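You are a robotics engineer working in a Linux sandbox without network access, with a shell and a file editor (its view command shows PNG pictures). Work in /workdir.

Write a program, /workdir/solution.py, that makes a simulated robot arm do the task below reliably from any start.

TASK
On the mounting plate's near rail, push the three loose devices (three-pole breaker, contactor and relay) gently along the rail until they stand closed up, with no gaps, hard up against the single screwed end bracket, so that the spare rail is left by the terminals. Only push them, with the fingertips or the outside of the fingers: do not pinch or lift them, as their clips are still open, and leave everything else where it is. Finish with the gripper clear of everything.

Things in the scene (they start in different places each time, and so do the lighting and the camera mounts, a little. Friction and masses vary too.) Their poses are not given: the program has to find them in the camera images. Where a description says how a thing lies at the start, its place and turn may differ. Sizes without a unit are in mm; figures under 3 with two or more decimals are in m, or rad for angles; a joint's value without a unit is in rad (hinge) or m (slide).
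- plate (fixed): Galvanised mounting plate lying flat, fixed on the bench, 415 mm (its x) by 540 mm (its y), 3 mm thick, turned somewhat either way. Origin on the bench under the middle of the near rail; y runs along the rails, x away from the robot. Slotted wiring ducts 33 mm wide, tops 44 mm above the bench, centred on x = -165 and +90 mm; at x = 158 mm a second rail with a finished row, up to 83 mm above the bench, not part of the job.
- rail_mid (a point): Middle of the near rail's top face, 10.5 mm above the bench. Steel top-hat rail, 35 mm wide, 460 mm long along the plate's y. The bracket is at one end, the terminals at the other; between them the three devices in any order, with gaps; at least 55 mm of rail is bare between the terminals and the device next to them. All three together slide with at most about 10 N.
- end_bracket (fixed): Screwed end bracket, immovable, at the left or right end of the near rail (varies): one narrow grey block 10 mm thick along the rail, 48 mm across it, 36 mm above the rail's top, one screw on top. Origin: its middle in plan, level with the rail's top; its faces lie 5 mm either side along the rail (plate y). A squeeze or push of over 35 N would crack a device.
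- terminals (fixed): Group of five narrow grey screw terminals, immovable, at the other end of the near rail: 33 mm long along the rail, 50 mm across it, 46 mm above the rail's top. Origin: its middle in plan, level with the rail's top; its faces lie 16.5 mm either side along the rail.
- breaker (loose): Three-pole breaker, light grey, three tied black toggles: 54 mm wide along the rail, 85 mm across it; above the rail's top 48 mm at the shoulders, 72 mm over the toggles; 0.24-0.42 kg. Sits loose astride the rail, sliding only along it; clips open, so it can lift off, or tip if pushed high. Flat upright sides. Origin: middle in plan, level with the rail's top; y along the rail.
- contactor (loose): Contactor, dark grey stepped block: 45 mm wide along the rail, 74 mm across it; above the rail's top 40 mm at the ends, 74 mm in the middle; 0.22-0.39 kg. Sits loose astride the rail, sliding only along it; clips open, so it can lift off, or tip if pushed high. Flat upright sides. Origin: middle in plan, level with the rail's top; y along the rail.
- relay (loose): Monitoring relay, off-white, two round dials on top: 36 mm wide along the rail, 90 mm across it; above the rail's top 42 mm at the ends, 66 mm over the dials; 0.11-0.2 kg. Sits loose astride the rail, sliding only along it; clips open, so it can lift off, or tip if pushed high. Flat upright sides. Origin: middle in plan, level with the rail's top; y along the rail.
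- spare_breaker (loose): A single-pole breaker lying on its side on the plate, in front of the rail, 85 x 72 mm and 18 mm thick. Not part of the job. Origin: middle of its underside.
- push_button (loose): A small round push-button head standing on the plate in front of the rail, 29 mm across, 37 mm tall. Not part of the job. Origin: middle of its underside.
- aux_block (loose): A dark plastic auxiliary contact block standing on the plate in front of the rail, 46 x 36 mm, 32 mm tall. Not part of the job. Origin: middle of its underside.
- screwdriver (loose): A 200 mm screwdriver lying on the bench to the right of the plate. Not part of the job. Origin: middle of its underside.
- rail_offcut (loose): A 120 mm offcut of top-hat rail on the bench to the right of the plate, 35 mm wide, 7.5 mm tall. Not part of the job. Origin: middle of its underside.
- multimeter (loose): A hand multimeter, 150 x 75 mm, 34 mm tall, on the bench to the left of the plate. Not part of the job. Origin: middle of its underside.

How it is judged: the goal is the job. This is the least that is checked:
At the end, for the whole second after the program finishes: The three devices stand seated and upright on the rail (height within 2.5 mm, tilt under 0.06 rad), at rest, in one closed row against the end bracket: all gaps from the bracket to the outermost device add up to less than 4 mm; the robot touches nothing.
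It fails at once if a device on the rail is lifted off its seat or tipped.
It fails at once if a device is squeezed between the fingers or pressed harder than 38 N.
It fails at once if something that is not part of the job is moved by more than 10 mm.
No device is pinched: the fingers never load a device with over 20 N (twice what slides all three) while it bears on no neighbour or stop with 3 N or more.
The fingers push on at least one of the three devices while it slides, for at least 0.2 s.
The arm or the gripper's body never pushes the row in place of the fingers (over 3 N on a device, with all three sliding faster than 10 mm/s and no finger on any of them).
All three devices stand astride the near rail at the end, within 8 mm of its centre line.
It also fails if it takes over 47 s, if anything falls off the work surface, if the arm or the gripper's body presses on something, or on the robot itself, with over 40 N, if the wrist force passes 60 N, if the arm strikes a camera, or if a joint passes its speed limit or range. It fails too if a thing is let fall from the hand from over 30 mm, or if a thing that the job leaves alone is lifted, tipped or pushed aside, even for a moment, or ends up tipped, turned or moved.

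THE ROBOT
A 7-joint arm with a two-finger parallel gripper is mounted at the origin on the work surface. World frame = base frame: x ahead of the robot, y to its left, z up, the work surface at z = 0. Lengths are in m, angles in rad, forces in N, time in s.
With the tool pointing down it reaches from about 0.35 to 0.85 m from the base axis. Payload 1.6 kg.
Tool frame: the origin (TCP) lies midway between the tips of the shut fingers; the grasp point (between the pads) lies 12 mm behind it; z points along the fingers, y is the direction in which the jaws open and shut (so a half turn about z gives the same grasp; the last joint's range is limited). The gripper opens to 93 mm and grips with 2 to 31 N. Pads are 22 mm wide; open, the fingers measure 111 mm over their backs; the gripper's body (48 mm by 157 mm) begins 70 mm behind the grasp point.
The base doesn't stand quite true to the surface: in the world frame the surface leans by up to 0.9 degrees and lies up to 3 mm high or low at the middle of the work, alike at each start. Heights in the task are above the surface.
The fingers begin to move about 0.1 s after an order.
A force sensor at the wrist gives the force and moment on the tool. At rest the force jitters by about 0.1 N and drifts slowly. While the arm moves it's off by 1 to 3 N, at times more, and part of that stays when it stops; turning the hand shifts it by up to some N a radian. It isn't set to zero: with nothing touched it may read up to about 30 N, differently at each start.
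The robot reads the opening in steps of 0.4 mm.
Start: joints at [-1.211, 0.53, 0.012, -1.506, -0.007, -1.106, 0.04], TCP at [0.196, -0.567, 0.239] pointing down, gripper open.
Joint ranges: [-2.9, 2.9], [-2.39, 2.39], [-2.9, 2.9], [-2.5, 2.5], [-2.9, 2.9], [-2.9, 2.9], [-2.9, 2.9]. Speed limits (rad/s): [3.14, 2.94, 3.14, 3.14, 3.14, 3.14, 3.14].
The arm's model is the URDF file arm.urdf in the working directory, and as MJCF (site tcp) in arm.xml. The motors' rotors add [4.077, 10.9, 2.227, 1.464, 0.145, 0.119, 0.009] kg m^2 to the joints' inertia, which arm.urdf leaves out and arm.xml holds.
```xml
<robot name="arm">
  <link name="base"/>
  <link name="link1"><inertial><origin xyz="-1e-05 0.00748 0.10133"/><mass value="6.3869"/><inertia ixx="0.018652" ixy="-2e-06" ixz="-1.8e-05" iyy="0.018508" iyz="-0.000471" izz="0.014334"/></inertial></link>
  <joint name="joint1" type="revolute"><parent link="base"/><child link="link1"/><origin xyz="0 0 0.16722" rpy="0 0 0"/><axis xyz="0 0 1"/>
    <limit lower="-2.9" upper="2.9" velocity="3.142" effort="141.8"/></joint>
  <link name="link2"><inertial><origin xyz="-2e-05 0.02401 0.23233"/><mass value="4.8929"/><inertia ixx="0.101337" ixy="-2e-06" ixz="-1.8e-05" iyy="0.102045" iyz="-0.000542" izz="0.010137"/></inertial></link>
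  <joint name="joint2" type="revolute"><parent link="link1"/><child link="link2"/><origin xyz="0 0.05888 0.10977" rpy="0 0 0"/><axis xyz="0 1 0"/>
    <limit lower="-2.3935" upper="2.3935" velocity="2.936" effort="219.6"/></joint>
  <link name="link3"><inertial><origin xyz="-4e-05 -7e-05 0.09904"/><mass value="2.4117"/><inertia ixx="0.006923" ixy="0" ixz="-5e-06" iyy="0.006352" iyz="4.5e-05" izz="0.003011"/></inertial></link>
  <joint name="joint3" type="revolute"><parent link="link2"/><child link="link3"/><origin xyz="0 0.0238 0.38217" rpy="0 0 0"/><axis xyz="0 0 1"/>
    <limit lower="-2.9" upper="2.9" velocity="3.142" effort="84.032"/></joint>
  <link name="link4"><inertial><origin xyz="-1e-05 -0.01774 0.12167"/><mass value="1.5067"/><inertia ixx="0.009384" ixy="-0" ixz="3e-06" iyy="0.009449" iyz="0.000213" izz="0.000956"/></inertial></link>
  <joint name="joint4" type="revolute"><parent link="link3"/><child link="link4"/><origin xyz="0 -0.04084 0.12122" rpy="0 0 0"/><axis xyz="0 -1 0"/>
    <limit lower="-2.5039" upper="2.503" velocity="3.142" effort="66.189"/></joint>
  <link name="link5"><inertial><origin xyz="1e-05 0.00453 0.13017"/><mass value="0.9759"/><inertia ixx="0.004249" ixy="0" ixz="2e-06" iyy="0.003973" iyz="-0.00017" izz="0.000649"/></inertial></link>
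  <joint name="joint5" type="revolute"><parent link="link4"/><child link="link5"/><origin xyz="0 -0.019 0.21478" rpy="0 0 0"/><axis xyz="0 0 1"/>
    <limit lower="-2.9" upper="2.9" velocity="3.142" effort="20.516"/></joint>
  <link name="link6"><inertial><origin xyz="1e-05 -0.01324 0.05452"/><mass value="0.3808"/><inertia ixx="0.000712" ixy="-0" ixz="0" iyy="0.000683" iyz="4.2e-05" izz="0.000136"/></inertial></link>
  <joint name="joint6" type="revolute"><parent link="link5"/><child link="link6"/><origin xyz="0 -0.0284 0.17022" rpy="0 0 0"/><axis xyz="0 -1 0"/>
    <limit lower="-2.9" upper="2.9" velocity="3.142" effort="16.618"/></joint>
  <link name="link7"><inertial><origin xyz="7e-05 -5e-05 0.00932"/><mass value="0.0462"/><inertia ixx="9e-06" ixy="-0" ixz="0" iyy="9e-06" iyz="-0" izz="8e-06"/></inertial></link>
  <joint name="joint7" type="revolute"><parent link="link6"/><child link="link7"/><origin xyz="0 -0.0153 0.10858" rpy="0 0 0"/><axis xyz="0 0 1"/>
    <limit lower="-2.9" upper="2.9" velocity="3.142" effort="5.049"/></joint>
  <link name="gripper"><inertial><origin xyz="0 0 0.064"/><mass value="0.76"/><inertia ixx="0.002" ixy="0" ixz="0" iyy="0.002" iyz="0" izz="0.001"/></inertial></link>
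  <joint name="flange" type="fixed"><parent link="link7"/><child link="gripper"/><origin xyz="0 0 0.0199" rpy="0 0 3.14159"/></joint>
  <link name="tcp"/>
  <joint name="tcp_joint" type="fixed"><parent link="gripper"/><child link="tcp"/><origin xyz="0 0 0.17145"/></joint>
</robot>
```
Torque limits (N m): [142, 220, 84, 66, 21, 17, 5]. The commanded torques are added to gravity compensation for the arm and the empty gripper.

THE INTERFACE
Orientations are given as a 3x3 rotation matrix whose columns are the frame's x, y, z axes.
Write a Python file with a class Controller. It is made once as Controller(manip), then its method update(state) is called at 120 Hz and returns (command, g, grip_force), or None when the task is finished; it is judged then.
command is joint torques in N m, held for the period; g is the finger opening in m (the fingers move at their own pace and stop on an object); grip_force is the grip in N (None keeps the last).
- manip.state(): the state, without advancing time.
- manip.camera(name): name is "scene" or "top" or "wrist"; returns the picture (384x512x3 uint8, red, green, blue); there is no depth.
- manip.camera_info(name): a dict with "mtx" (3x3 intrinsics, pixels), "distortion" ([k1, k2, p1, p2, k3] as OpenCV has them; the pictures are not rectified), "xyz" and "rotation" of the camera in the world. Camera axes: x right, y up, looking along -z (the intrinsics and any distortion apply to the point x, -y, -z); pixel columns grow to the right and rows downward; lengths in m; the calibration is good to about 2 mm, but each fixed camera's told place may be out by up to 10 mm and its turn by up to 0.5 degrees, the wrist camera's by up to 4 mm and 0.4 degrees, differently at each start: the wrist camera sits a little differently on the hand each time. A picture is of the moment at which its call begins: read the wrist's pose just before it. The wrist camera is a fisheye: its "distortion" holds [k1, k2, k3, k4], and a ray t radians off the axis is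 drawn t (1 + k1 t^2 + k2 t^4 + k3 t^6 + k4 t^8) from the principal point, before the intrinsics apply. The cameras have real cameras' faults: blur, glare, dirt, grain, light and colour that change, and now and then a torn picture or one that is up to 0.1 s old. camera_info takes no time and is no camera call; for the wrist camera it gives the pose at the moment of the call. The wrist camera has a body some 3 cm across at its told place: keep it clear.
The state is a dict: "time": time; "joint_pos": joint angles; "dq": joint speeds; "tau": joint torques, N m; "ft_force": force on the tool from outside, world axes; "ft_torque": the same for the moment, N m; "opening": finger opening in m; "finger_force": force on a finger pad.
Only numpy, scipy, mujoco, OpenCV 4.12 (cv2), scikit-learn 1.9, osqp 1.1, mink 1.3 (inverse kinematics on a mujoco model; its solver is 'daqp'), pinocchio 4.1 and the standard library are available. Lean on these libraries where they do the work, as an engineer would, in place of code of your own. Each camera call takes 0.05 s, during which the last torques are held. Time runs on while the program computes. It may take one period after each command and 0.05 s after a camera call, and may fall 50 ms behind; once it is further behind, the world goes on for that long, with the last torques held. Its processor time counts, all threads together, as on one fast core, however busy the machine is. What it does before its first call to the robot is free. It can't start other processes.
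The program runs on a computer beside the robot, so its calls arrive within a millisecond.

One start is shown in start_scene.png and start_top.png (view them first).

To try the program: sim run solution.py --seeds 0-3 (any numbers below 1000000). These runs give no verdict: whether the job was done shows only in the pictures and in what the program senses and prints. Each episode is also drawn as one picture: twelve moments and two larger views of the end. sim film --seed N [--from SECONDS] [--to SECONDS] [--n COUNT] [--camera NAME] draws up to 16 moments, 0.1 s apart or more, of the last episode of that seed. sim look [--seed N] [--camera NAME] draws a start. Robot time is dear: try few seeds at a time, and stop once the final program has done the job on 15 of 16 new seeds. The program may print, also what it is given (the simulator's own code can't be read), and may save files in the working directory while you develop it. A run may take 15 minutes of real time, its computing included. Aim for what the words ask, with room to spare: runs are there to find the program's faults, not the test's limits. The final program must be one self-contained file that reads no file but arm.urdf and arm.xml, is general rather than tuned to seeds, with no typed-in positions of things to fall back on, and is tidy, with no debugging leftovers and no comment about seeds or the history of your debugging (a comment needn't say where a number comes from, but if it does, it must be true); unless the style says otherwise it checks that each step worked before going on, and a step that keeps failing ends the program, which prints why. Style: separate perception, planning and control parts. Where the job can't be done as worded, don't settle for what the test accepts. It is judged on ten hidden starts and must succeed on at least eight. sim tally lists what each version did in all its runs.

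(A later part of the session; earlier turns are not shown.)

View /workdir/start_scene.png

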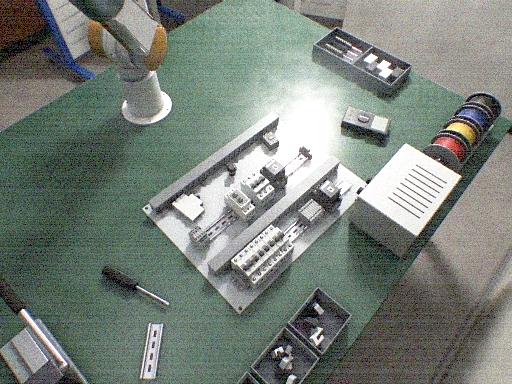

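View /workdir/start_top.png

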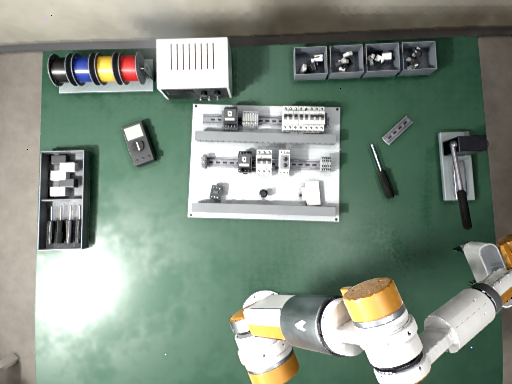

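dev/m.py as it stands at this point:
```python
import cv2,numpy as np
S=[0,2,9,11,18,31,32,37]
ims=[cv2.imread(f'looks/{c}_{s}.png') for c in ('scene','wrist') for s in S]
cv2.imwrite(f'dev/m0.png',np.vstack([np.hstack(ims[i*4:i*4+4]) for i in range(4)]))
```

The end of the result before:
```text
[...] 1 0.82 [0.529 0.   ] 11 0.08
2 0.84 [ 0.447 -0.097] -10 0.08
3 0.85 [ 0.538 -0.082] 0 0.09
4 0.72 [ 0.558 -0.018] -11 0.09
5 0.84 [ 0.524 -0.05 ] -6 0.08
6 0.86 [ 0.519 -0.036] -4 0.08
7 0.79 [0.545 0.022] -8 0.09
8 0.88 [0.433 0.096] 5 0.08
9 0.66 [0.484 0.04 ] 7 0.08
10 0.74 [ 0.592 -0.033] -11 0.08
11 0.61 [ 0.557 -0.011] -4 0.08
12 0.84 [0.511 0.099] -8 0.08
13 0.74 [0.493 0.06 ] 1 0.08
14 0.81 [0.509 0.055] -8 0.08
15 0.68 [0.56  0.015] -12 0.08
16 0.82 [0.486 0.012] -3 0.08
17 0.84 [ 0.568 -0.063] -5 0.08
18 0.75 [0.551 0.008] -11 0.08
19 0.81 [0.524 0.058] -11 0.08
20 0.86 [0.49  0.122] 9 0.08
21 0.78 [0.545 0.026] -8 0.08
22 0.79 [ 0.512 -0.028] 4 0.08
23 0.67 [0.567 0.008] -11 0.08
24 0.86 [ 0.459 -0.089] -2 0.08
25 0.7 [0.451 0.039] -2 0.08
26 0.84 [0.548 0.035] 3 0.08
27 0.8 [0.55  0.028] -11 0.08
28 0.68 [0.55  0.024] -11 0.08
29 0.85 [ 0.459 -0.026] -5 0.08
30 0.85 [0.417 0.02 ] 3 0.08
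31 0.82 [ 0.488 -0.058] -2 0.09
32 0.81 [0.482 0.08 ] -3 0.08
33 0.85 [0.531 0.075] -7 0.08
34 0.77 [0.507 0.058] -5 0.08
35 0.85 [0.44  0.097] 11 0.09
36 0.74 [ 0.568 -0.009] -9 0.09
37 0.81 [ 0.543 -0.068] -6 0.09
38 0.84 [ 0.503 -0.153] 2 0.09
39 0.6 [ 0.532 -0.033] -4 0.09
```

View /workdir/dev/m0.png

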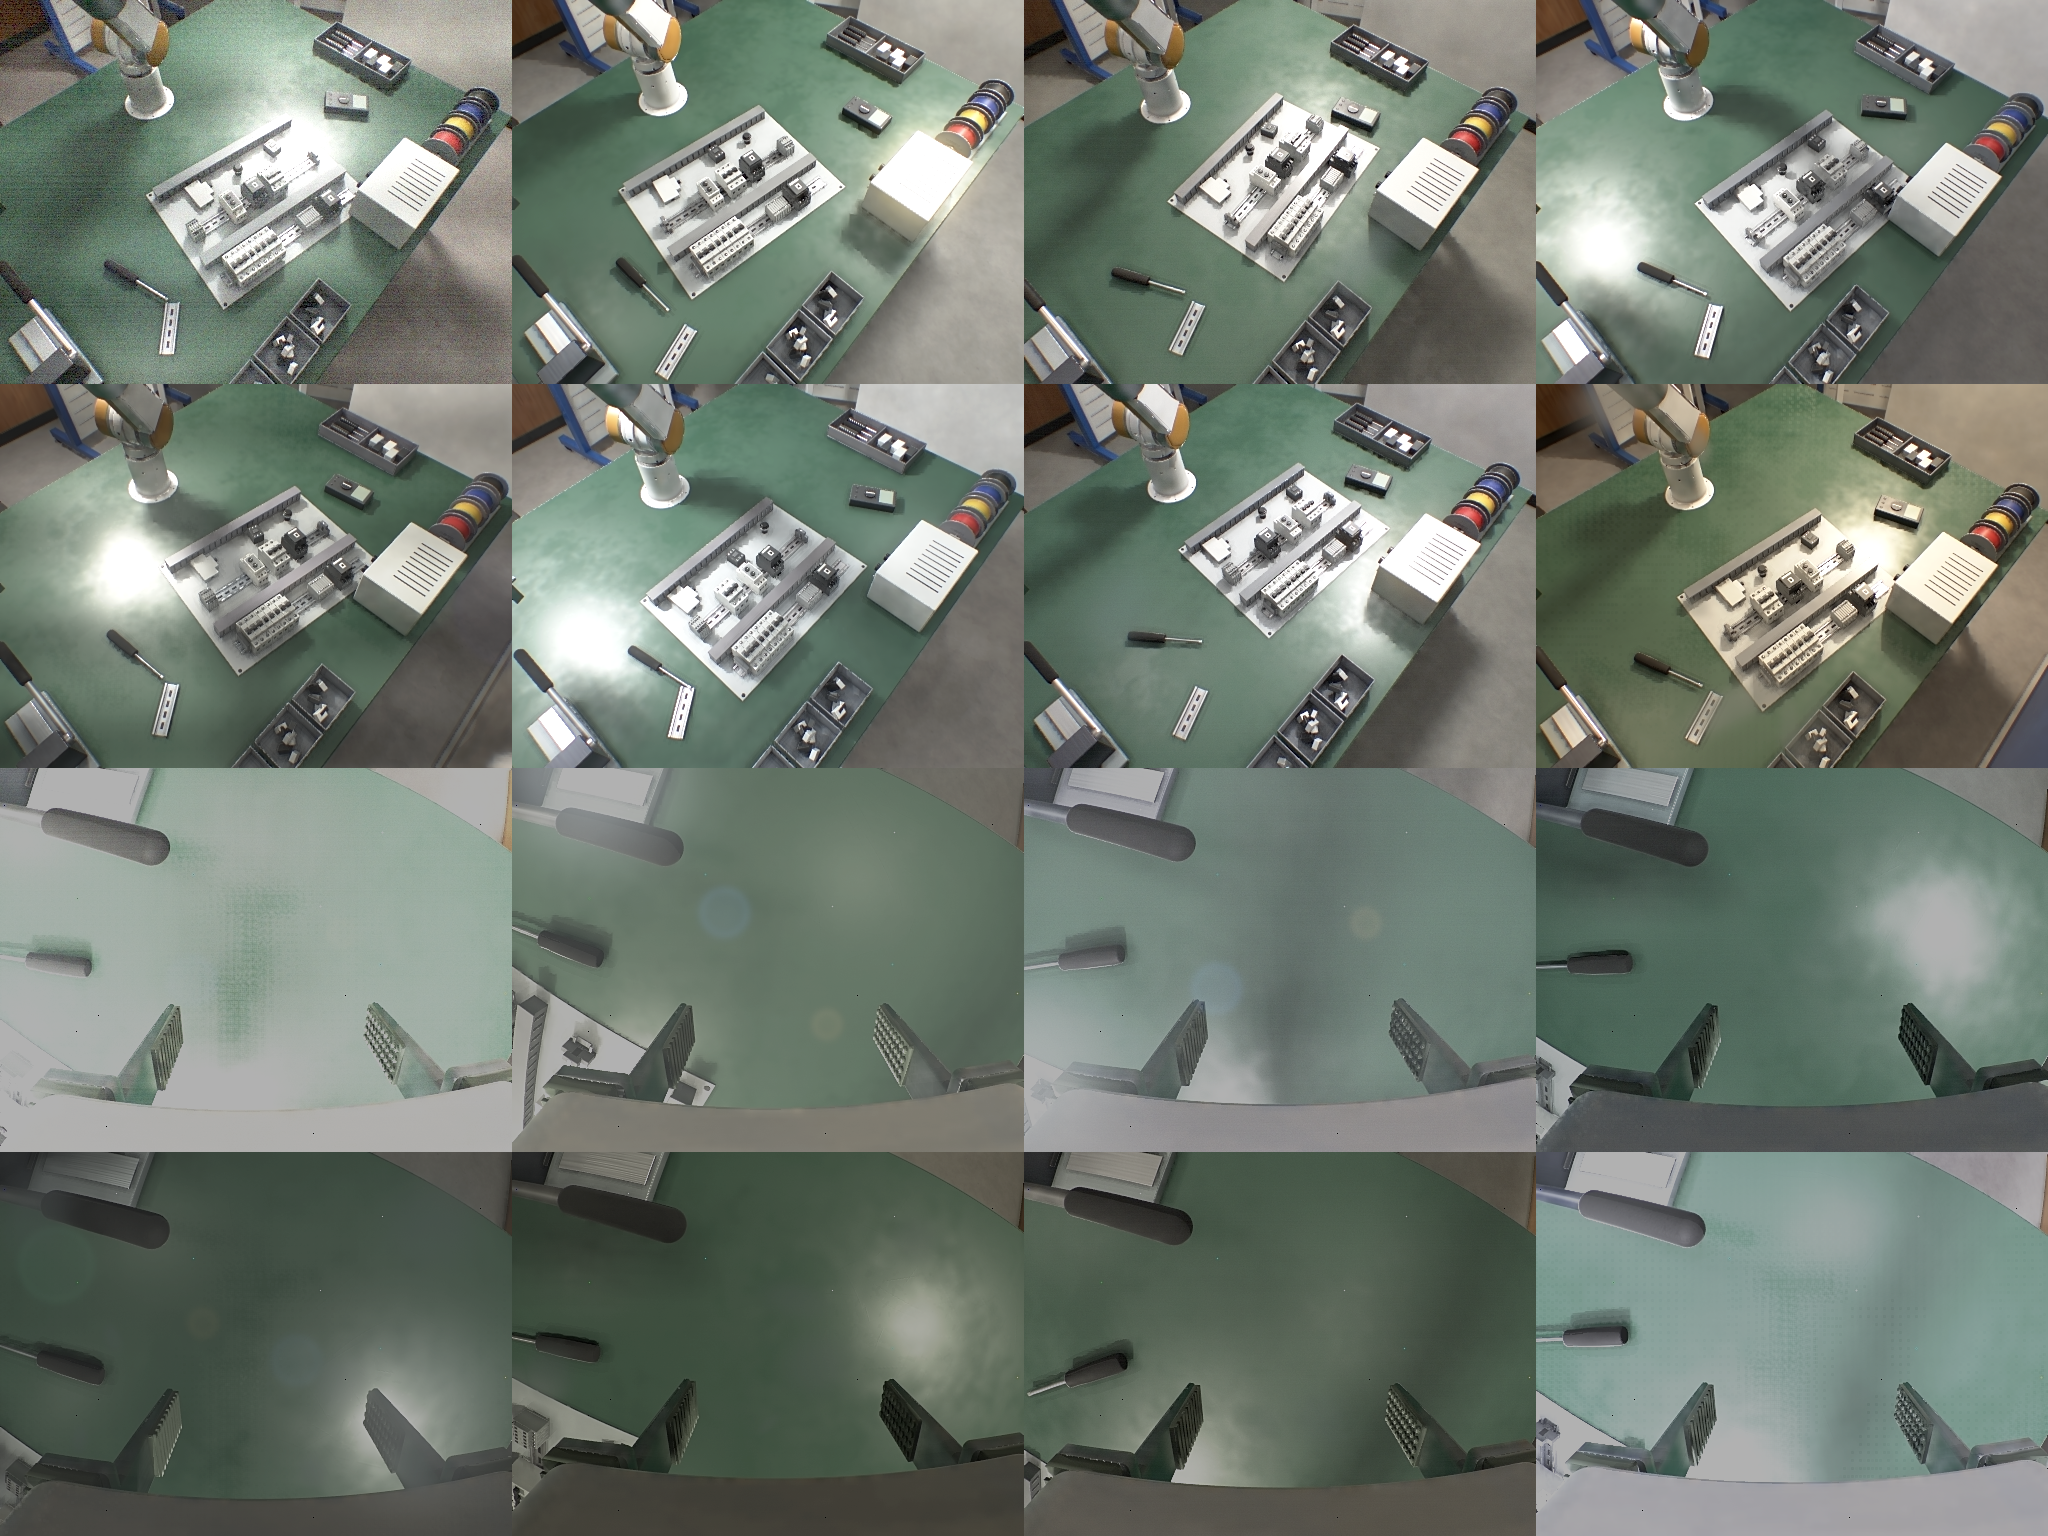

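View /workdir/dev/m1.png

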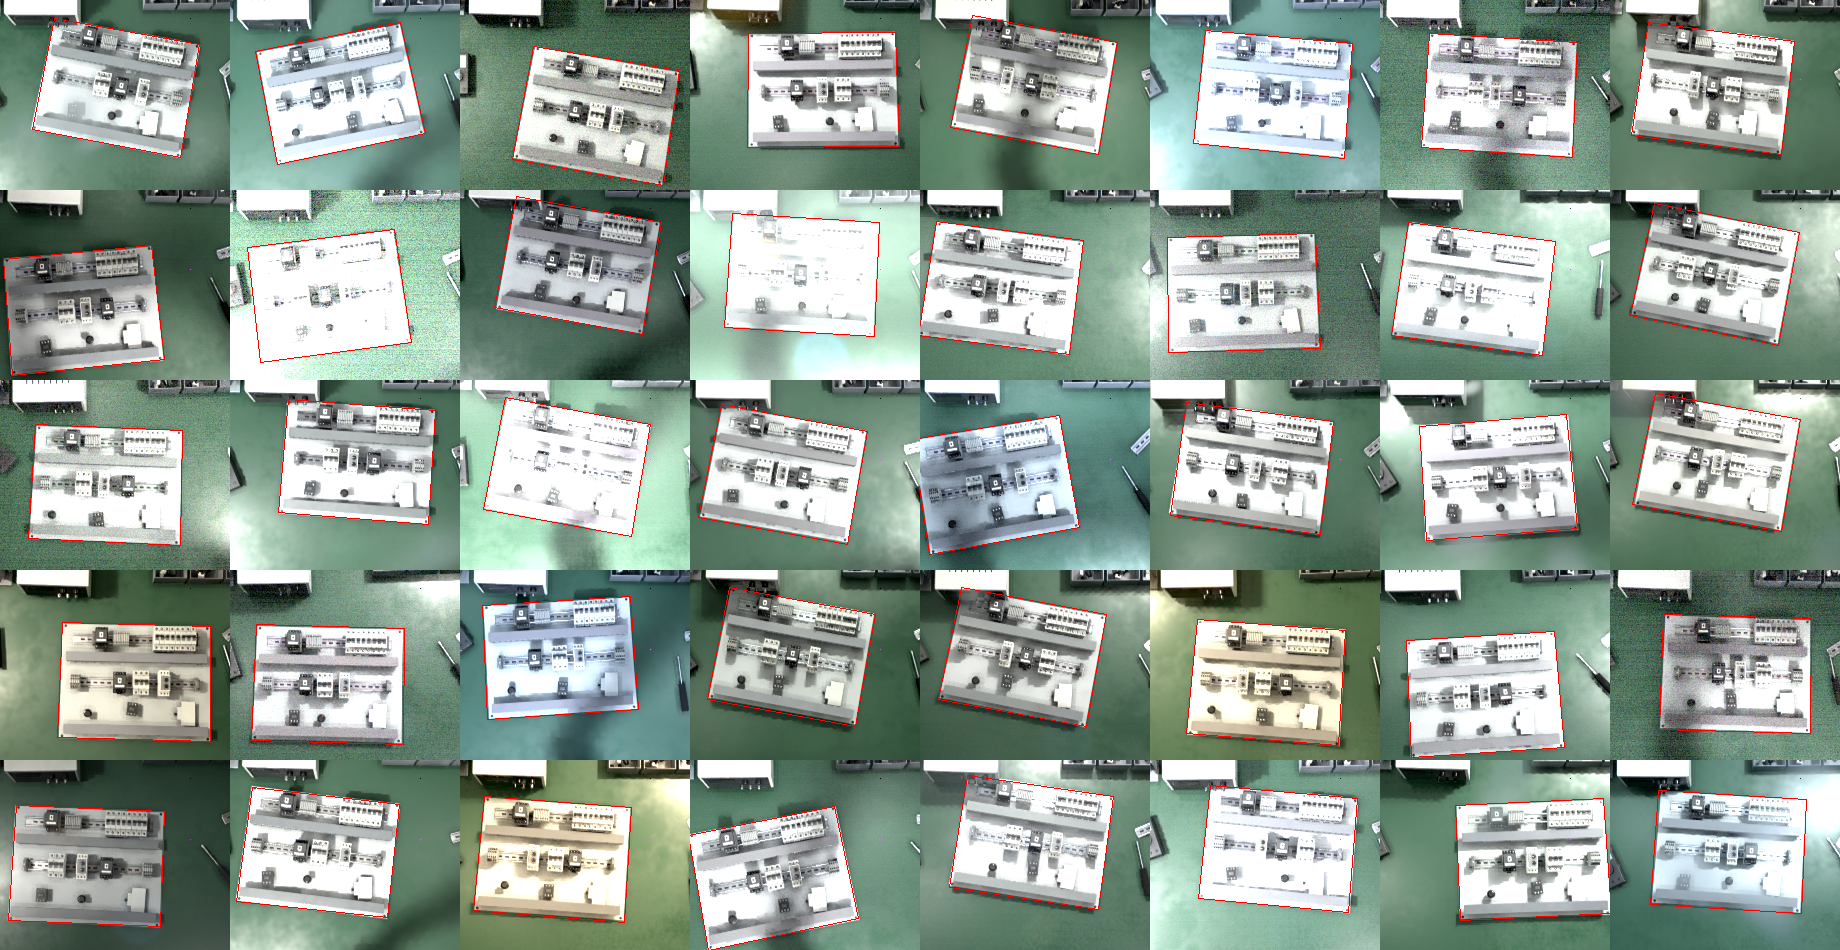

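```bash
cd /workdir; cat > dev/ctl.py <<'E'
import mink, pickle, time, glob
class Arm:
    def __init__(self, st):
        self.model=mujoco.MjModel.from_xml_path('arm.xml'); self.model.opt.gravity[:]=0
        self.data=mujoco.MjData(self.model)
        self.conf=mink.Configuration(self.model); self.conf.update(np.array(st['joint_pos']))
        self.task=mink.FrameTask('tcp','site',1.0,0.5)
        self.post=mink.PostureTask(self.model,[0,0,2e-3,0,0,0,0],gain=0.02); self.post.set_target(np.zeros(7))
        self.lim=[mink.ConfigurationLimit(self.model,min_distance_from_limits=0.1),mink.VelocityLimit(self.model,{f'joint{i+1}':2.0 for i in range(7)})]
        self.I=np.zeros(7); self.v=np.zeros(7); self.M=np.zeros((7,7))
        self.sense(st); self.tp,self.tR=self.p.copy(),self.R.copy()
    def sense(self,st):
        self.st=st; d=self.data; d.qpos[:]=st['joint_pos']; d.qvel[:]=st['dq']; mujoco.mj_forward(self.model,d)
        self.p=d.site('tcp').xpos.copy(); self.R=d.site('tcp').xmat.reshape(3,3).copy(); self.t=st['time']
    def torque(self):
        dt=1/120
        self.task.set_target(mink.SE3.from_rotation_and_translation(mink.SO3.from_matrix(self.tR),self.tp))
        q=self.conf.q
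        v=mink.solve_ik(self.conf,[self.task,self.post],dt,'daqp',damping=1e-6,limits=self.lim)
        self.conf.integrate_inplace(v,dt)
        a=np.clip((v-self.v)/dt,-8,8); self.v=v
        mujoco.mj_fullM(self.model,self.data,self.M)
        e=q-self.data.qpos; de=v-self.data.qvel
        M=self.M+np.diag([0,0,0,0,0.05,0.05,0.008])
        w=25
        self.I=np.clip(self.I+M@e*w*w*4*dt,-np.array([8,8,5,5,2,2,.7]),[8,8,5,5,2,2,.7])
        self.e=e
        return self.M@a+M@(w*w*e+1.6*w*de)+self.I+self.data.qfrc_bias
class Controller:
    def __init__(s,m):
        s.m=m; s.arm=Arm(m.state()); s.g=0.093; s.gen=s.run(); s.log=[]; s.shots=[]; s.quiet=False
    def update(s,st):
        s.arm.sense(st)
        try: next(s.gen)
        except StopIteration:
            pickle.dump(dict(shots=s.shots,log=s.log,coarse=s.co),open(f"data/d{len(glob.glob('data/d*')):03d}.pkl",'wb')); return None
        tau=s.arm.torque(); a=s.arm
        s.log.append(np.r_[a.t,a.p,a.tp,st['ft_force'],a.e,tau,st['dq'],st['joint_pos']])
        return tau,s.g,10
    def wait(s,T):
        for _ in range(int(T*120)): yield
    def move(s,p,R,T):
        a=s.arm; p0,R0=a.tp.copy(),a.tR.copy(); rv=Rotation.from_matrix(R@R0.T).as_rotvec(); n=int(T*120)
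        for i in range(1,n+1):
            u=i/n; u=u**3*(10-15*u+6*u*u)
            a.tp=p0+u*(p-p0); a.tR=Rotation.from_rotvec(u*rv).as_matrix()@R0; yield
    def shot(s,c):
        i=s.m.camera_info(c); im=s.m.camera(c); s.shots.append((c,im,i,s.arm.p,s.arm.R)); return View(im,i,c=='wrist')
    def run(s):
        a=s.arm
        vs=[s.shot('top'),s.shot('scene')]
        sc,c,t=s.co=coarse(vs); print(sc,c,t)
        yield
        i=s.m.camera_info('wrist'); off=a.R.T@(i['xyz']-a.p); print('cam',off,a.R.T@i['rotation'],a.R)
        Rp=Rotation.from_euler('z',t).as_matrix(); o=np.r_[c,0]
        sx=np.sign(off[0]); D=np.diag([sx,-sx,-1.])
        V=[(.04,-.2,.31,0,2.2),(.04,-.07,.31,0,.9),(.04,.07,.31,0,.9),(.04,.2,.31,0,.9),(-.10,.17,.32,-32,1.3),(-.10,0,.32,-32,.9),(-.10,-.17,.32,-32,.9),(.1,0,.48,0,1.4)]
        for x,y,z,tilt,T in V:
            R=Rp@Rotation.from_euler('y',tilt,degrees=True).as_matrix()@D
            yield from s.move(o+Rp@[x,y,z]-R@off,R,T); yield from s.wait(.3)
            s.shot('wrist'); yield from s.wait(.05)
E
cat dev/base.py dev/ctl.py > dev/p1.py
cat > dev/fake.py <<'E'
import sys,numpy as np,mujoco,pickle,cv2,importlib,time
sys.path.insert(0,'dev'); import p1
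m=mujoco.MjModel.from_xml_path('arm.xml'); m.opt.gravity[:]=0; m.opt.timestep=1/600; d=mujoco.MjData(m)
class M:
    def state(s): mujoco.mj_forward(m,d); return dict(time=d.time,joint_pos=d.qpos.copy(),dq=d.qvel.copy(),ft_force=np.zeros(3))
    def camera(s,c): return np.zeros((384,512,3),np.uint8)
    def camera_info(s,c): return dict(mtx=np.eye(3),distortion=[0]*5,xyz=np.array([0.2257,-0.6333,0.3892]),rotation=np.eye(3))
for c,t in [((.41,.1),.2),((.41,-.1),-.2),((.6,.1),-.2)]:
    d.qpos[:]=[-1.211,0.53,0.012,-1.506,-0.007,-1.106,0.04]; d.qvel[:]=0
    p1.coarse=lambda v:(1,np.array(c),t); p1.pickle=type('x',(),{'dump':lambda *a:0}); p1.open=lambda *a:0
    C=p1.Controller(M()); t0=time.process_time()
    while (r:=C.update(M().state())) is not None:
        d.qfrc_applied[:]=r[0]; mujoco.mj_step(m,d,5)
    L=np.array(C.log); print((time.process_time()-t0)/len(L),abs(L[:,1:4]-L[:,4:7]).max(0),L[:,3].min(),abs(L[:,24:31]).max(0).round(2),L[:,31:].min(0).round(2),L[:,31:].max(0).round(2))
E
python dev/fake.py
```

```text
1 [0.41 0.1 ] 0.2
cam [ 0.07237087 -0.00646296 -0.15089258] [[ 3.27165376e-01 -9.44967030e-01 -3.59288315e-04]
 [-9.44967049e-01 -3.27165458e-01  1.99818536e-04]
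 [-3.06368655e-04  2.74141912e-04 -9.99999915e-01]] [[ 3.27165376e-01 -9.44967049e-01 -3.06368655e-04]
 [-9.44967030e-01 -3.27165458e-01  2.74141912e-04]
 [-3.59288315e-04  1.99818536e-04 -9.99999915e-01]]
0.00015510100819112632 [0.01158305 0.03113768 0.02952558] 0.15130453179334216 [2.25 1.65 2.11 1.48 2.33 2.04 2.12] [-1.21  0.23 -1.36 -2.41 -0.77 -1.21 -2.19] [ 1.73  0.79  0.06 -1.51  1.76  0.05  1.45]
1 [ 0.41 -0.1 ] -0.2
cam [ 0.07237087 -0.00646296 -0.15089258] [[ 3.27165376e-01 -9.44967030e-01 -3.59288315e-04]
 [-9.44967049e-01 -3.27165458e-01  1.99818536e-04]
 [-3.06368655e-04  2.74141912e-04 -9.99999915e-01]] [[ 3.27165376e-01 -9.44967049e-01 -3.06368655e-04]
 [-9.44967030e-01 -3.27165458e-01  2.74141912e-04]
 [-3.59288315e-04  1.99818536e-04 -9.99999915e-01]]
0.0001540978409556314 [0.01914491 0.02881671 0.02535102] 0.15148311653400406 [2.22 1.69 2.13 1.39 2.18 2.03 2.07] [-1.21  0.23 -1.36 -2.41 -0.57 -1.21 -2.2 ] [ 1.25  0.79  0.03 -1.51  1.75  0.06  1.14]
1 [0.6 0.1] -0.2
cam [ 0.07237087 -0.00646296 -0.15089258] [[ 3.27165376e-01 -9.44967030e-01 -3.59288315e-04]
 [-9.44967049e-01 -3.27165458e-01  1.99818536e-04]
 [-3.06368655e-04  2.74141912e-04 -9.99999915e-01]] [[ 3.27165376e-01 -9.44967049e-01 -3.06368655e-04]
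 [-9.44967030e-01 -3.27165458e-01  2.74141912e-04]
 [-3.59288315e-04  1.99818536e-04 -9.99999915e-01]]
0.00015484444163822524 [0.00881591 0.00833076 0.01197902] 0.15355421748676962 [2.24 1.11 2.25 1.6  2.13 2.09 2.34] [-1.21  0.29 -1.27 -2.41 -2.81 -1.11  0.01] [ 0.82  0.92  0.17 -1.21 -0.    1.57  2.81]
```

```bash
cd /workdir; python - <<'E'
import re
s=open('dev/ctl.py').read()
s=re.sub(r"V=\[.*\]\n","V=[(.04,-.21,.30,0,2.4),(.04,-.07,.30,0,.9),(.04,.07,.30,0,.9),(.04,.21,.30,0,.9),(.13,.14,.33,10,1.0),(.13,0,.33,10,.9),(.13,-.14,.33,10,.9),(.09,0,.46,0,1.2)]\n",s)
open('dev/ctl.py','w').write(s)
E
cat dev/base.py dev/ctl.py > dev/p1.py; python dev/fake.py | grep '^0\.'
```

```text
0.0001542246641007698 [0.00144495 0.0030037  0.0015523 ] 0.14909070931481563 [0.8  0.44 0.05 0.6  0.14 0.69 0.75] [-1.21  0.18 -0.01 -2.18 -0.04 -1.13 -0.42] [ 0.76  0.53  0.05 -1.51  0.06 -0.65  0.57]
0.00015693926242127363 [0.00090744 0.00249686 0.00154947] 0.14909123524411144 [0.73 0.46 0.04 0.52 0.12 0.7  0.76] [-1.21  0.18 -0.01 -2.18 -0.05 -1.13 -0.49] [ 0.29  0.53  0.03 -1.51  0.05 -0.65  0.5 ]
0.00015373905808257525 [0.00214568 0.00311054 0.00156647] 0.1490898071278829 [0.86 0.26 0.05 0.54 0.14 0.67 0.53] [-1.21  0.4  -0.01 -1.9  -0.03 -1.41  0.01] [ 0.49  0.84  0.04 -1.04  0.08 -0.81  0.7 ]
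```

```bash
cd /workdir; sed -i "s|f\"data/d{len(glob.glob('data/d\*')):03d}.pkl\"|f\"data/d_{int(s.co[1][0]*1e3)}_{int(s.co[1][1]*1e3)}.pkl\"|" dev/ctl.py; grep -n pickle.dump dev/ctl.py; cat dev/base.py dev/ctl.py > dev/p1.py; time sim run dev/p1.py --seeds 0-1
cat > dev/show.py <<'E'
import sys,pickle,cv2,numpy as np
np.set_printoptions(precision=4,suppress=True,linewidth=200)
rows=[]
for f in sys.argv[1:]:
    D=pickle.load(open(f,'rb')); ims=[s[1][...,::-1] for s in D['shots'] if s[0]=='wrist']
    rows+=[np.hstack(ims[:4]),np.hstack(ims[4:8])]
    L=np.array(D['log'])
cv2.imwrite('dev/m0.png',np.vstack(rows))
for l in L[:700:15]: print(l[0].round(2),(1e3*(l[1:4]-l[4:7])).round(1),l[7:10].round(1),(l[10:17]*1e3).round(1),l[17:24].round(1))
E
python dev/show.py data/*.pkl
```

View /workdir/dev/m0.png

```text
36:            pickle.dump(dict(shots=s.shots,log=s.log,coarse=s.co),open(f"data/d_{int(s.co[1][0]*1e3)}_{int(s.co[1][1]*1e3)}.pkl",'wb')); return None
seed 0: ran (13.85 s, 0.14 s of it while the program computed)
  peaks (forces smoothed over 0.04 s; joint_speed as a share of its limit): {'wrist_N': 0.81, 'joint_speed': 0.23}
  printed:
    0.59422153 [ 0.55228415 -0.02536135] -0.19198621771937624
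    cam [ 0.07242135 -0.00639357 -0.15138409] [[-9.19654772e-04  9.63520469e-01  2.67633071e-01]
     [ 9.99998818e-01  1.21581556e-03 -9.40875836e-04]
     [-1.23194558e-03  2.67631890e-01 -9.63520448e-01]] [[ 3.26645492e-01 -9.45146846e-01 -4.03635082e-04]
     [-9.45146003e-01 -3.26645740e-01  1.26211516e-03]
     [-1.32472984e-03 -3.07701427e-05 -9.99999122e-01]]
seed 1: ran (13.86 s, 0.15 s of it while the program computed)
  peaks (forces smoothed over 0.04 s; joint_speed as a share of its limit): {'wrist_N': 0.83, 'joint_speed': 0.24}
  printed:
    0.6823468 [0.53512166 0.01089958] 0.17453292519943295
    cam [ 0.07242031 -0.00639529 -0.15137731] [[-9.14825676e-04  9.63519442e-01  2.67636783e-01]
     [ 9.99998820e-01  1.21166271e-03 -9.43950884e-04]
     [-1.23380054e-03  2.67635604e-01 -9.63519414e-01]] [[ 3.26636014e-01 -9.45150123e-01 -3.99925289e-04]
     [-9.45149287e-01 -3.26636257e-01  1.25743510e-03]
     [-1.31909504e-03 -3.27344861e-05 -9.99999129e-01]]
seed 0 drawn, picture: /workdir/pics/film_4_0.png
seed 1 drawn, picture: /workdir/pics/film_4_1.png
2 run
0.0 [0. 0. 0.] [  7.3  14.3 -23.9] [0. 0. 0. 0. 0. 0. 0.] [ 9.4  6.8 -6.3  1.   0.3 -0.1 -0. ]
0.37 [-0.3 -0.3  0.1] [  7.   14.2 -23.8] [ 0.6  0.  -0.6 -0.3  1.2  0.4 -1.4] [ 4.6 -5.9 -0.9 -1.9  0.3  0.1 -0. ]
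0.49 [-0.5 -0.3  0.2] [  7.1  14.4 -23.9] [ 0.3 -0.2 -0.4 -0.7  1.3  1.6 -4.1] [ 4.  -3.8 -0.5 -2.   0.3  0.3 -0.1]
0.62 [-0.6 -0.5  0.2] [  6.5  14.2 -24.2] [ 0.1 -0.1 -0.2 -0.4  0.7  1.  -3.3] [ 4.9 -5.6 -0.7 -2.3  0.3  0.3 -0.1]
0.74 [-1.  -1.   0.3] [  5.6  13.7 -24.1] [ 0.1 -0.1  0.2 -0.2  0.3  0.5 -2.1] [ 6.2 -6.8  0.9 -2.3  0.3  0.2 -0.1]
0.87 [-1.4 -1.4  0.4] [  6.3  13.6 -24.6] [-0.  -0.1  0.9 -0.2 -0.4  0.2 -1.3] [ 6.6 -4.6  1.6 -2.2  0.3  0.3 -0.1]
0.99 [-1.3 -1.5  0.4] [  6.5  14.5 -24.3] [ 0.  -0.   0.5 -0.2 -1.7  0.2 -0.8] [ 6.5 -2.7  1.4 -1.7 -0.1  0.2 -0.1]
1.12 [-1.2 -1.6  0.4] [  5.8  14.9 -23.9] [ 0.1 -0.1  0.3 -0.2 -2.9  0.1 -0.5] [ 5.9 -1.4  1.4 -1.1 -0.3  0.2 -0.1]
1.24 [-1.5 -1.9  0.5] [  5.5  15.  -24.1] [ 0.1 -0.1  0.1 -0.2 -1.9  0.1 -0.2] [ 4.1  0.5  0.9 -0.6 -0.3  0.2 -0.1]
1.37 [-1.8 -2.1  0.5] [  6.   16.2 -24.8] [ 0.2 -0.1  0.1 -0.1 -0.9  0.1  0. ] [ 4.6  3.5  1.2 -0.5 -0.3  0.3 -0.1]
1.49 [-1.9 -2.2  0.5] [  6.4  14.9 -23.9] [ 0.2 -0.1  0.1 -0.  -0.4  0.1  0.2] [ 2.9  4.1  1.2 -0.2 -0.3  0.2 -0.1]
1.62 [-1.8 -2.1  0.8] [  5.5  15.2 -23.2] [ 0.1  0.4 -0.   0.1 -0.2 -0.   0.2] [ 1.9  8.2  0.8 -0.2 -0.3  0.2 -0.1]
1.74 [-1.6 -2.   0.7] [  6.2  14.6 -23.9] [ 0.1  0.3 -0.  -0.  -0.2 -0.1  0.3] [ 0.4  4.5  0.5 -0.4 -0.3  0.2 -0.1]
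1.87 [-1.5 -1.7  0.5] [  6.3  13.8 -24. ] [ 0.2  0.1  0.   0.1 -0.1 -0.1  0.2] [-0.6  3.2  0.5 -0.1 -0.3  0.2 -0.1]
1.99 [-1.7 -1.1  0.1] [  5.7  14.6 -23.9] [ 0.   0.2  0.   1.5  0.1 -0.6  0.1] [-1.2  2.7  0.5  1.5 -0.3  0.2 -0.1]
2.12 [-1.1 -0.7 -0. ] [  5.   13.7 -23.4] [ 0.2  0.  -0.7  1.   0.3 -0.4  0.1] [-1.1 -1.4 -1.9  1.2 -0.3  0.2 -0.1]
2.24 [-0.7 -0.4  0. ] [  5.6  13.6 -24. ] [ 0.   0.  -0.9  0.6  1.2 -0.1  0.2] [-1.9 -0.5 -1.8  0.9 -0.1  0.2 -0.1]
2.37 [-0.5 -0.7  0.1] [  4.9  13.8 -24.4] [-0.1  0.1 -0.5  0.4  3.1 -0.1  0.1] [-1.2 -0.8 -1.6  0.6  0.3  0.2 -0.1]
2.49 [-0.3 -0.5  0. ] [  4.9  13.5 -24.5] [-0.1 -0.  -0.2  0.2  2.3  0.   0.2] [-0.1  0.1 -0.7  0.7  0.2  0.2 -0.1]
2.62 [ 0.  -0.1  0. ] [  5.2  13.6 -24.1] [-0.2 -0.  -0.1  0.   1.2 -0.1  0.2] [ 1.3  2.3 -1.   0.9  0.3  0.2 -0.1]
2.74 [ 0.1 -0.  -0. ] [  5.2  13.6 -24.4] [-0.2 -0.  -0.1  0.   0.6 -0.3  0.2] [ 2.7  2.4 -0.9  1.   0.3  0.2 -0.1]
2.87 [ 0.1 -0.1 -0. ] [  5.   13.4 -24. ] [-0.1 -0.  -0.   0.   0.3 -0.5  0.2] [ 1.5  2.8 -0.9  0.9  0.3  0.1 -0.1]
3.04 [-0.1 -0.4 -0. ] [  5.1  13.5 -24. ] [-0.2 -0.2  1.1 -0.1 -0.2 -0.6  0.5] [ 2.4  1.2 -0.5  0.7  0.3  0.  -0.1]
3.17 [ 0.4 -0.5  0.1] [  4.8  12.8 -24.5] [-0.1 -0.3 -0.2 -1.   0.   0.1  3.7] [10.5 -6.9 -0.4 -2.5  0.4  0.2  0.1]
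3.29 [ 0.1 -1.3  0.2] [  5.2  12.7 -24.3] [-0.3 -0.3 -0.2 -1.2 -0.   1.2  9.5] [11.3 -3.5 -0.1 -1.9  0.4  0.2  0.1]
3.42 [-0.2 -2.2  0.1] [  4.   12.8 -23.3] [-0.1 -0.1 -0.1 -0.7 -0.   0.8  7.9] [ 6.6  1.1 -0.7 -0.8  0.3  0.2  0.1]
3.54 [-0.4 -2.5  0. ] [  5.7  13.3 -25.5] [ 0.4 -0.2 -0.1 -0.5 -0.1  0.5  5.3] [ 0.6  1.4 -1.2 -0.1  0.2  0.2  0.1]
3.67 [-0.3 -2.  -0. ] [  4.9  14.1 -24.4] [ 0.5 -0.2 -0.  -0.3  0.   0.2  2.6] [-5.6 -0.7 -1.8 -0.3  0.2  0.2  0.1]
3.79 [-0.2 -1.  -0. ] [  5.3  13.8 -23.8] [ 0.5 -0.1  0.  -0.  -0.   0.1 -0. ] [-7.1 -2.5 -1.9 -0.9  0.1  0.2  0.1]
3.92 [-0.1 -0.1  0. ] [  5.3  14.  -24.4] [ 0.1  0.1  0.   0.2  0.1 -0.1 -2.1] [-0.4  0.2 -1.1 -0.7  0.3  0.2  0.1]
4.04 [-0.1  0.2  0. ] [  5.1  13.8 -23.9] [-0.4  0.3  0.   0.4  0.1 -0.2 -2.7] [ 0.7  0.7 -1.  -0.3  0.3  0.2  0. ]
4.17 [-0.2  0.2  0. ] [  4.9  13.5 -24. ] [-0.3  0.4 -0.   0.6  0.1 -0.2 -3.1] [ 1.3  2.9 -1.   0.6  0.2  0.2  0. ]
4.34 [-0.2  0.2 -0.1] [  5.1  13.6 -24.2] [-0.5  0.2  0.1  0.7  0.  -0.3 -3.4] [ 0.4  3.3 -1.2  0.8  0.2  0.2  0. ]
4.47 [-0.4 -0.4 -0.2] [  4.9  13.3 -24.5] [-0.1  0.1 -0.   0.8  0.  -0.3  0.2] [10.6  1.1  0.1  1.3  0.3  0.2  0.1]
4.59 [-0.3 -1.4 -0.1] [  5.5  12.9 -24.6] [-0.2  0.1  0.1  0.5 -0.1 -0.9  3.3] [11.8  2.9  0.6  1.5  0.4 -0.   0.1]
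4.72 [ 0.1 -2.5 -0.1] [  4.8  12.6 -23.9] [-0.  -0.   0.7  0.3 -0.5 -2.7  4. ] [ 7.   5.4  1.6  1.7  0.3 -0.3  0.1]
4.84 [-0.  -2.6 -0. ] [  5.1  13.2 -24. ] [ 0.4 -0.   0.7  0.1 -1.2 -1.9  3.4] [ 0.   4.4  1.1  1.5  0.  -0.2  0.1]
4.97 [-0.2 -1.8 -0.1] [  5.6  14.1 -23.6] [ 0.5  0.1  0.4  0.2 -1.9 -1.1  1.6] [-4.9  0.8 -0.   0.6 -0.2 -0.2  0.1]
5.09 [-0.2 -0.6 -0. ] [  5.   14.5 -24.7] [ 0.4  0.1  0.2  0.2 -2.1 -0.7 -0.6] [-6.6 -2.6 -0.4  0.1 -0.4 -0.2  0.1]
5.22 [-0.1  0.3 -0.1] [  5.2  13.5 -23.8] [ 0.2  0.1 -0.3  0.2 -1.4 -0.3 -2.2] [-0.8  1.4 -1.   0.5 -0.3 -0.2  0.1]
5.34 [ 0.   0.7 -0. ] [  5.1  13.6 -24. ] [-0.3 -0.  -0.7 -0.1 -0.6  0.  -2.8] [ 1.8  2.  -0.9  0.7 -0.3 -0.2  0. ]
5.47 [ 0.   0.4 -0. ] [  5.1  13.6 -23.9] [-0.2 -0.  -0.5 -0.1 -0.2  0.1 -3.2] [ 2.   1.7 -1.   1.1 -0.3 -0.2  0. ]
5.64 [0.1 0.2 0. ] [  5.   13.4 -24. ] [-0.3 -0.  -0.3 -0.1  0.2  0.1 -3.5] [ 1.6  1.5 -1.1  1.  -0.2 -0.2  0. ]
5.77 [-0.1 -0.4  0. ] [  5.3  12.6 -24. ] [-0.2 -0.  -0.1 -0.1  0.4  0.  -0. ] [ 9.8  6.8  0.3  2.1 -0.1 -0.2  0.1]
5.89 [-0.3 -1.5 -0. ] [  4.9  11.8 -23.3] [-0.3 -0.1  0.4 -0.1  0.1 -0.   3.5] [ 9.6  8.8  2.   3.  -0.1 -0.2  0.1]
6.02 [-0.4 -2.5 -0. ] [  5.   13.5 -23.4] [-0.1 -0.1  0.9 -0.1 -0.7 -0.2  3.9] [ 5.4  6.8  1.1  2.3 -0.3 -0.3  0.1]
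6.14 [-0.4 -2.6  0. ] [  4.5  14.  -23.6] [ 0.3  0.   0.4  0.  -0.5 -0.2  3.1] [ 0.2  4.6  0.7  1.1 -0.3 -0.3  0.1]

real	0m10.723s
user	0m0.025s
sys	0m0.004s
```

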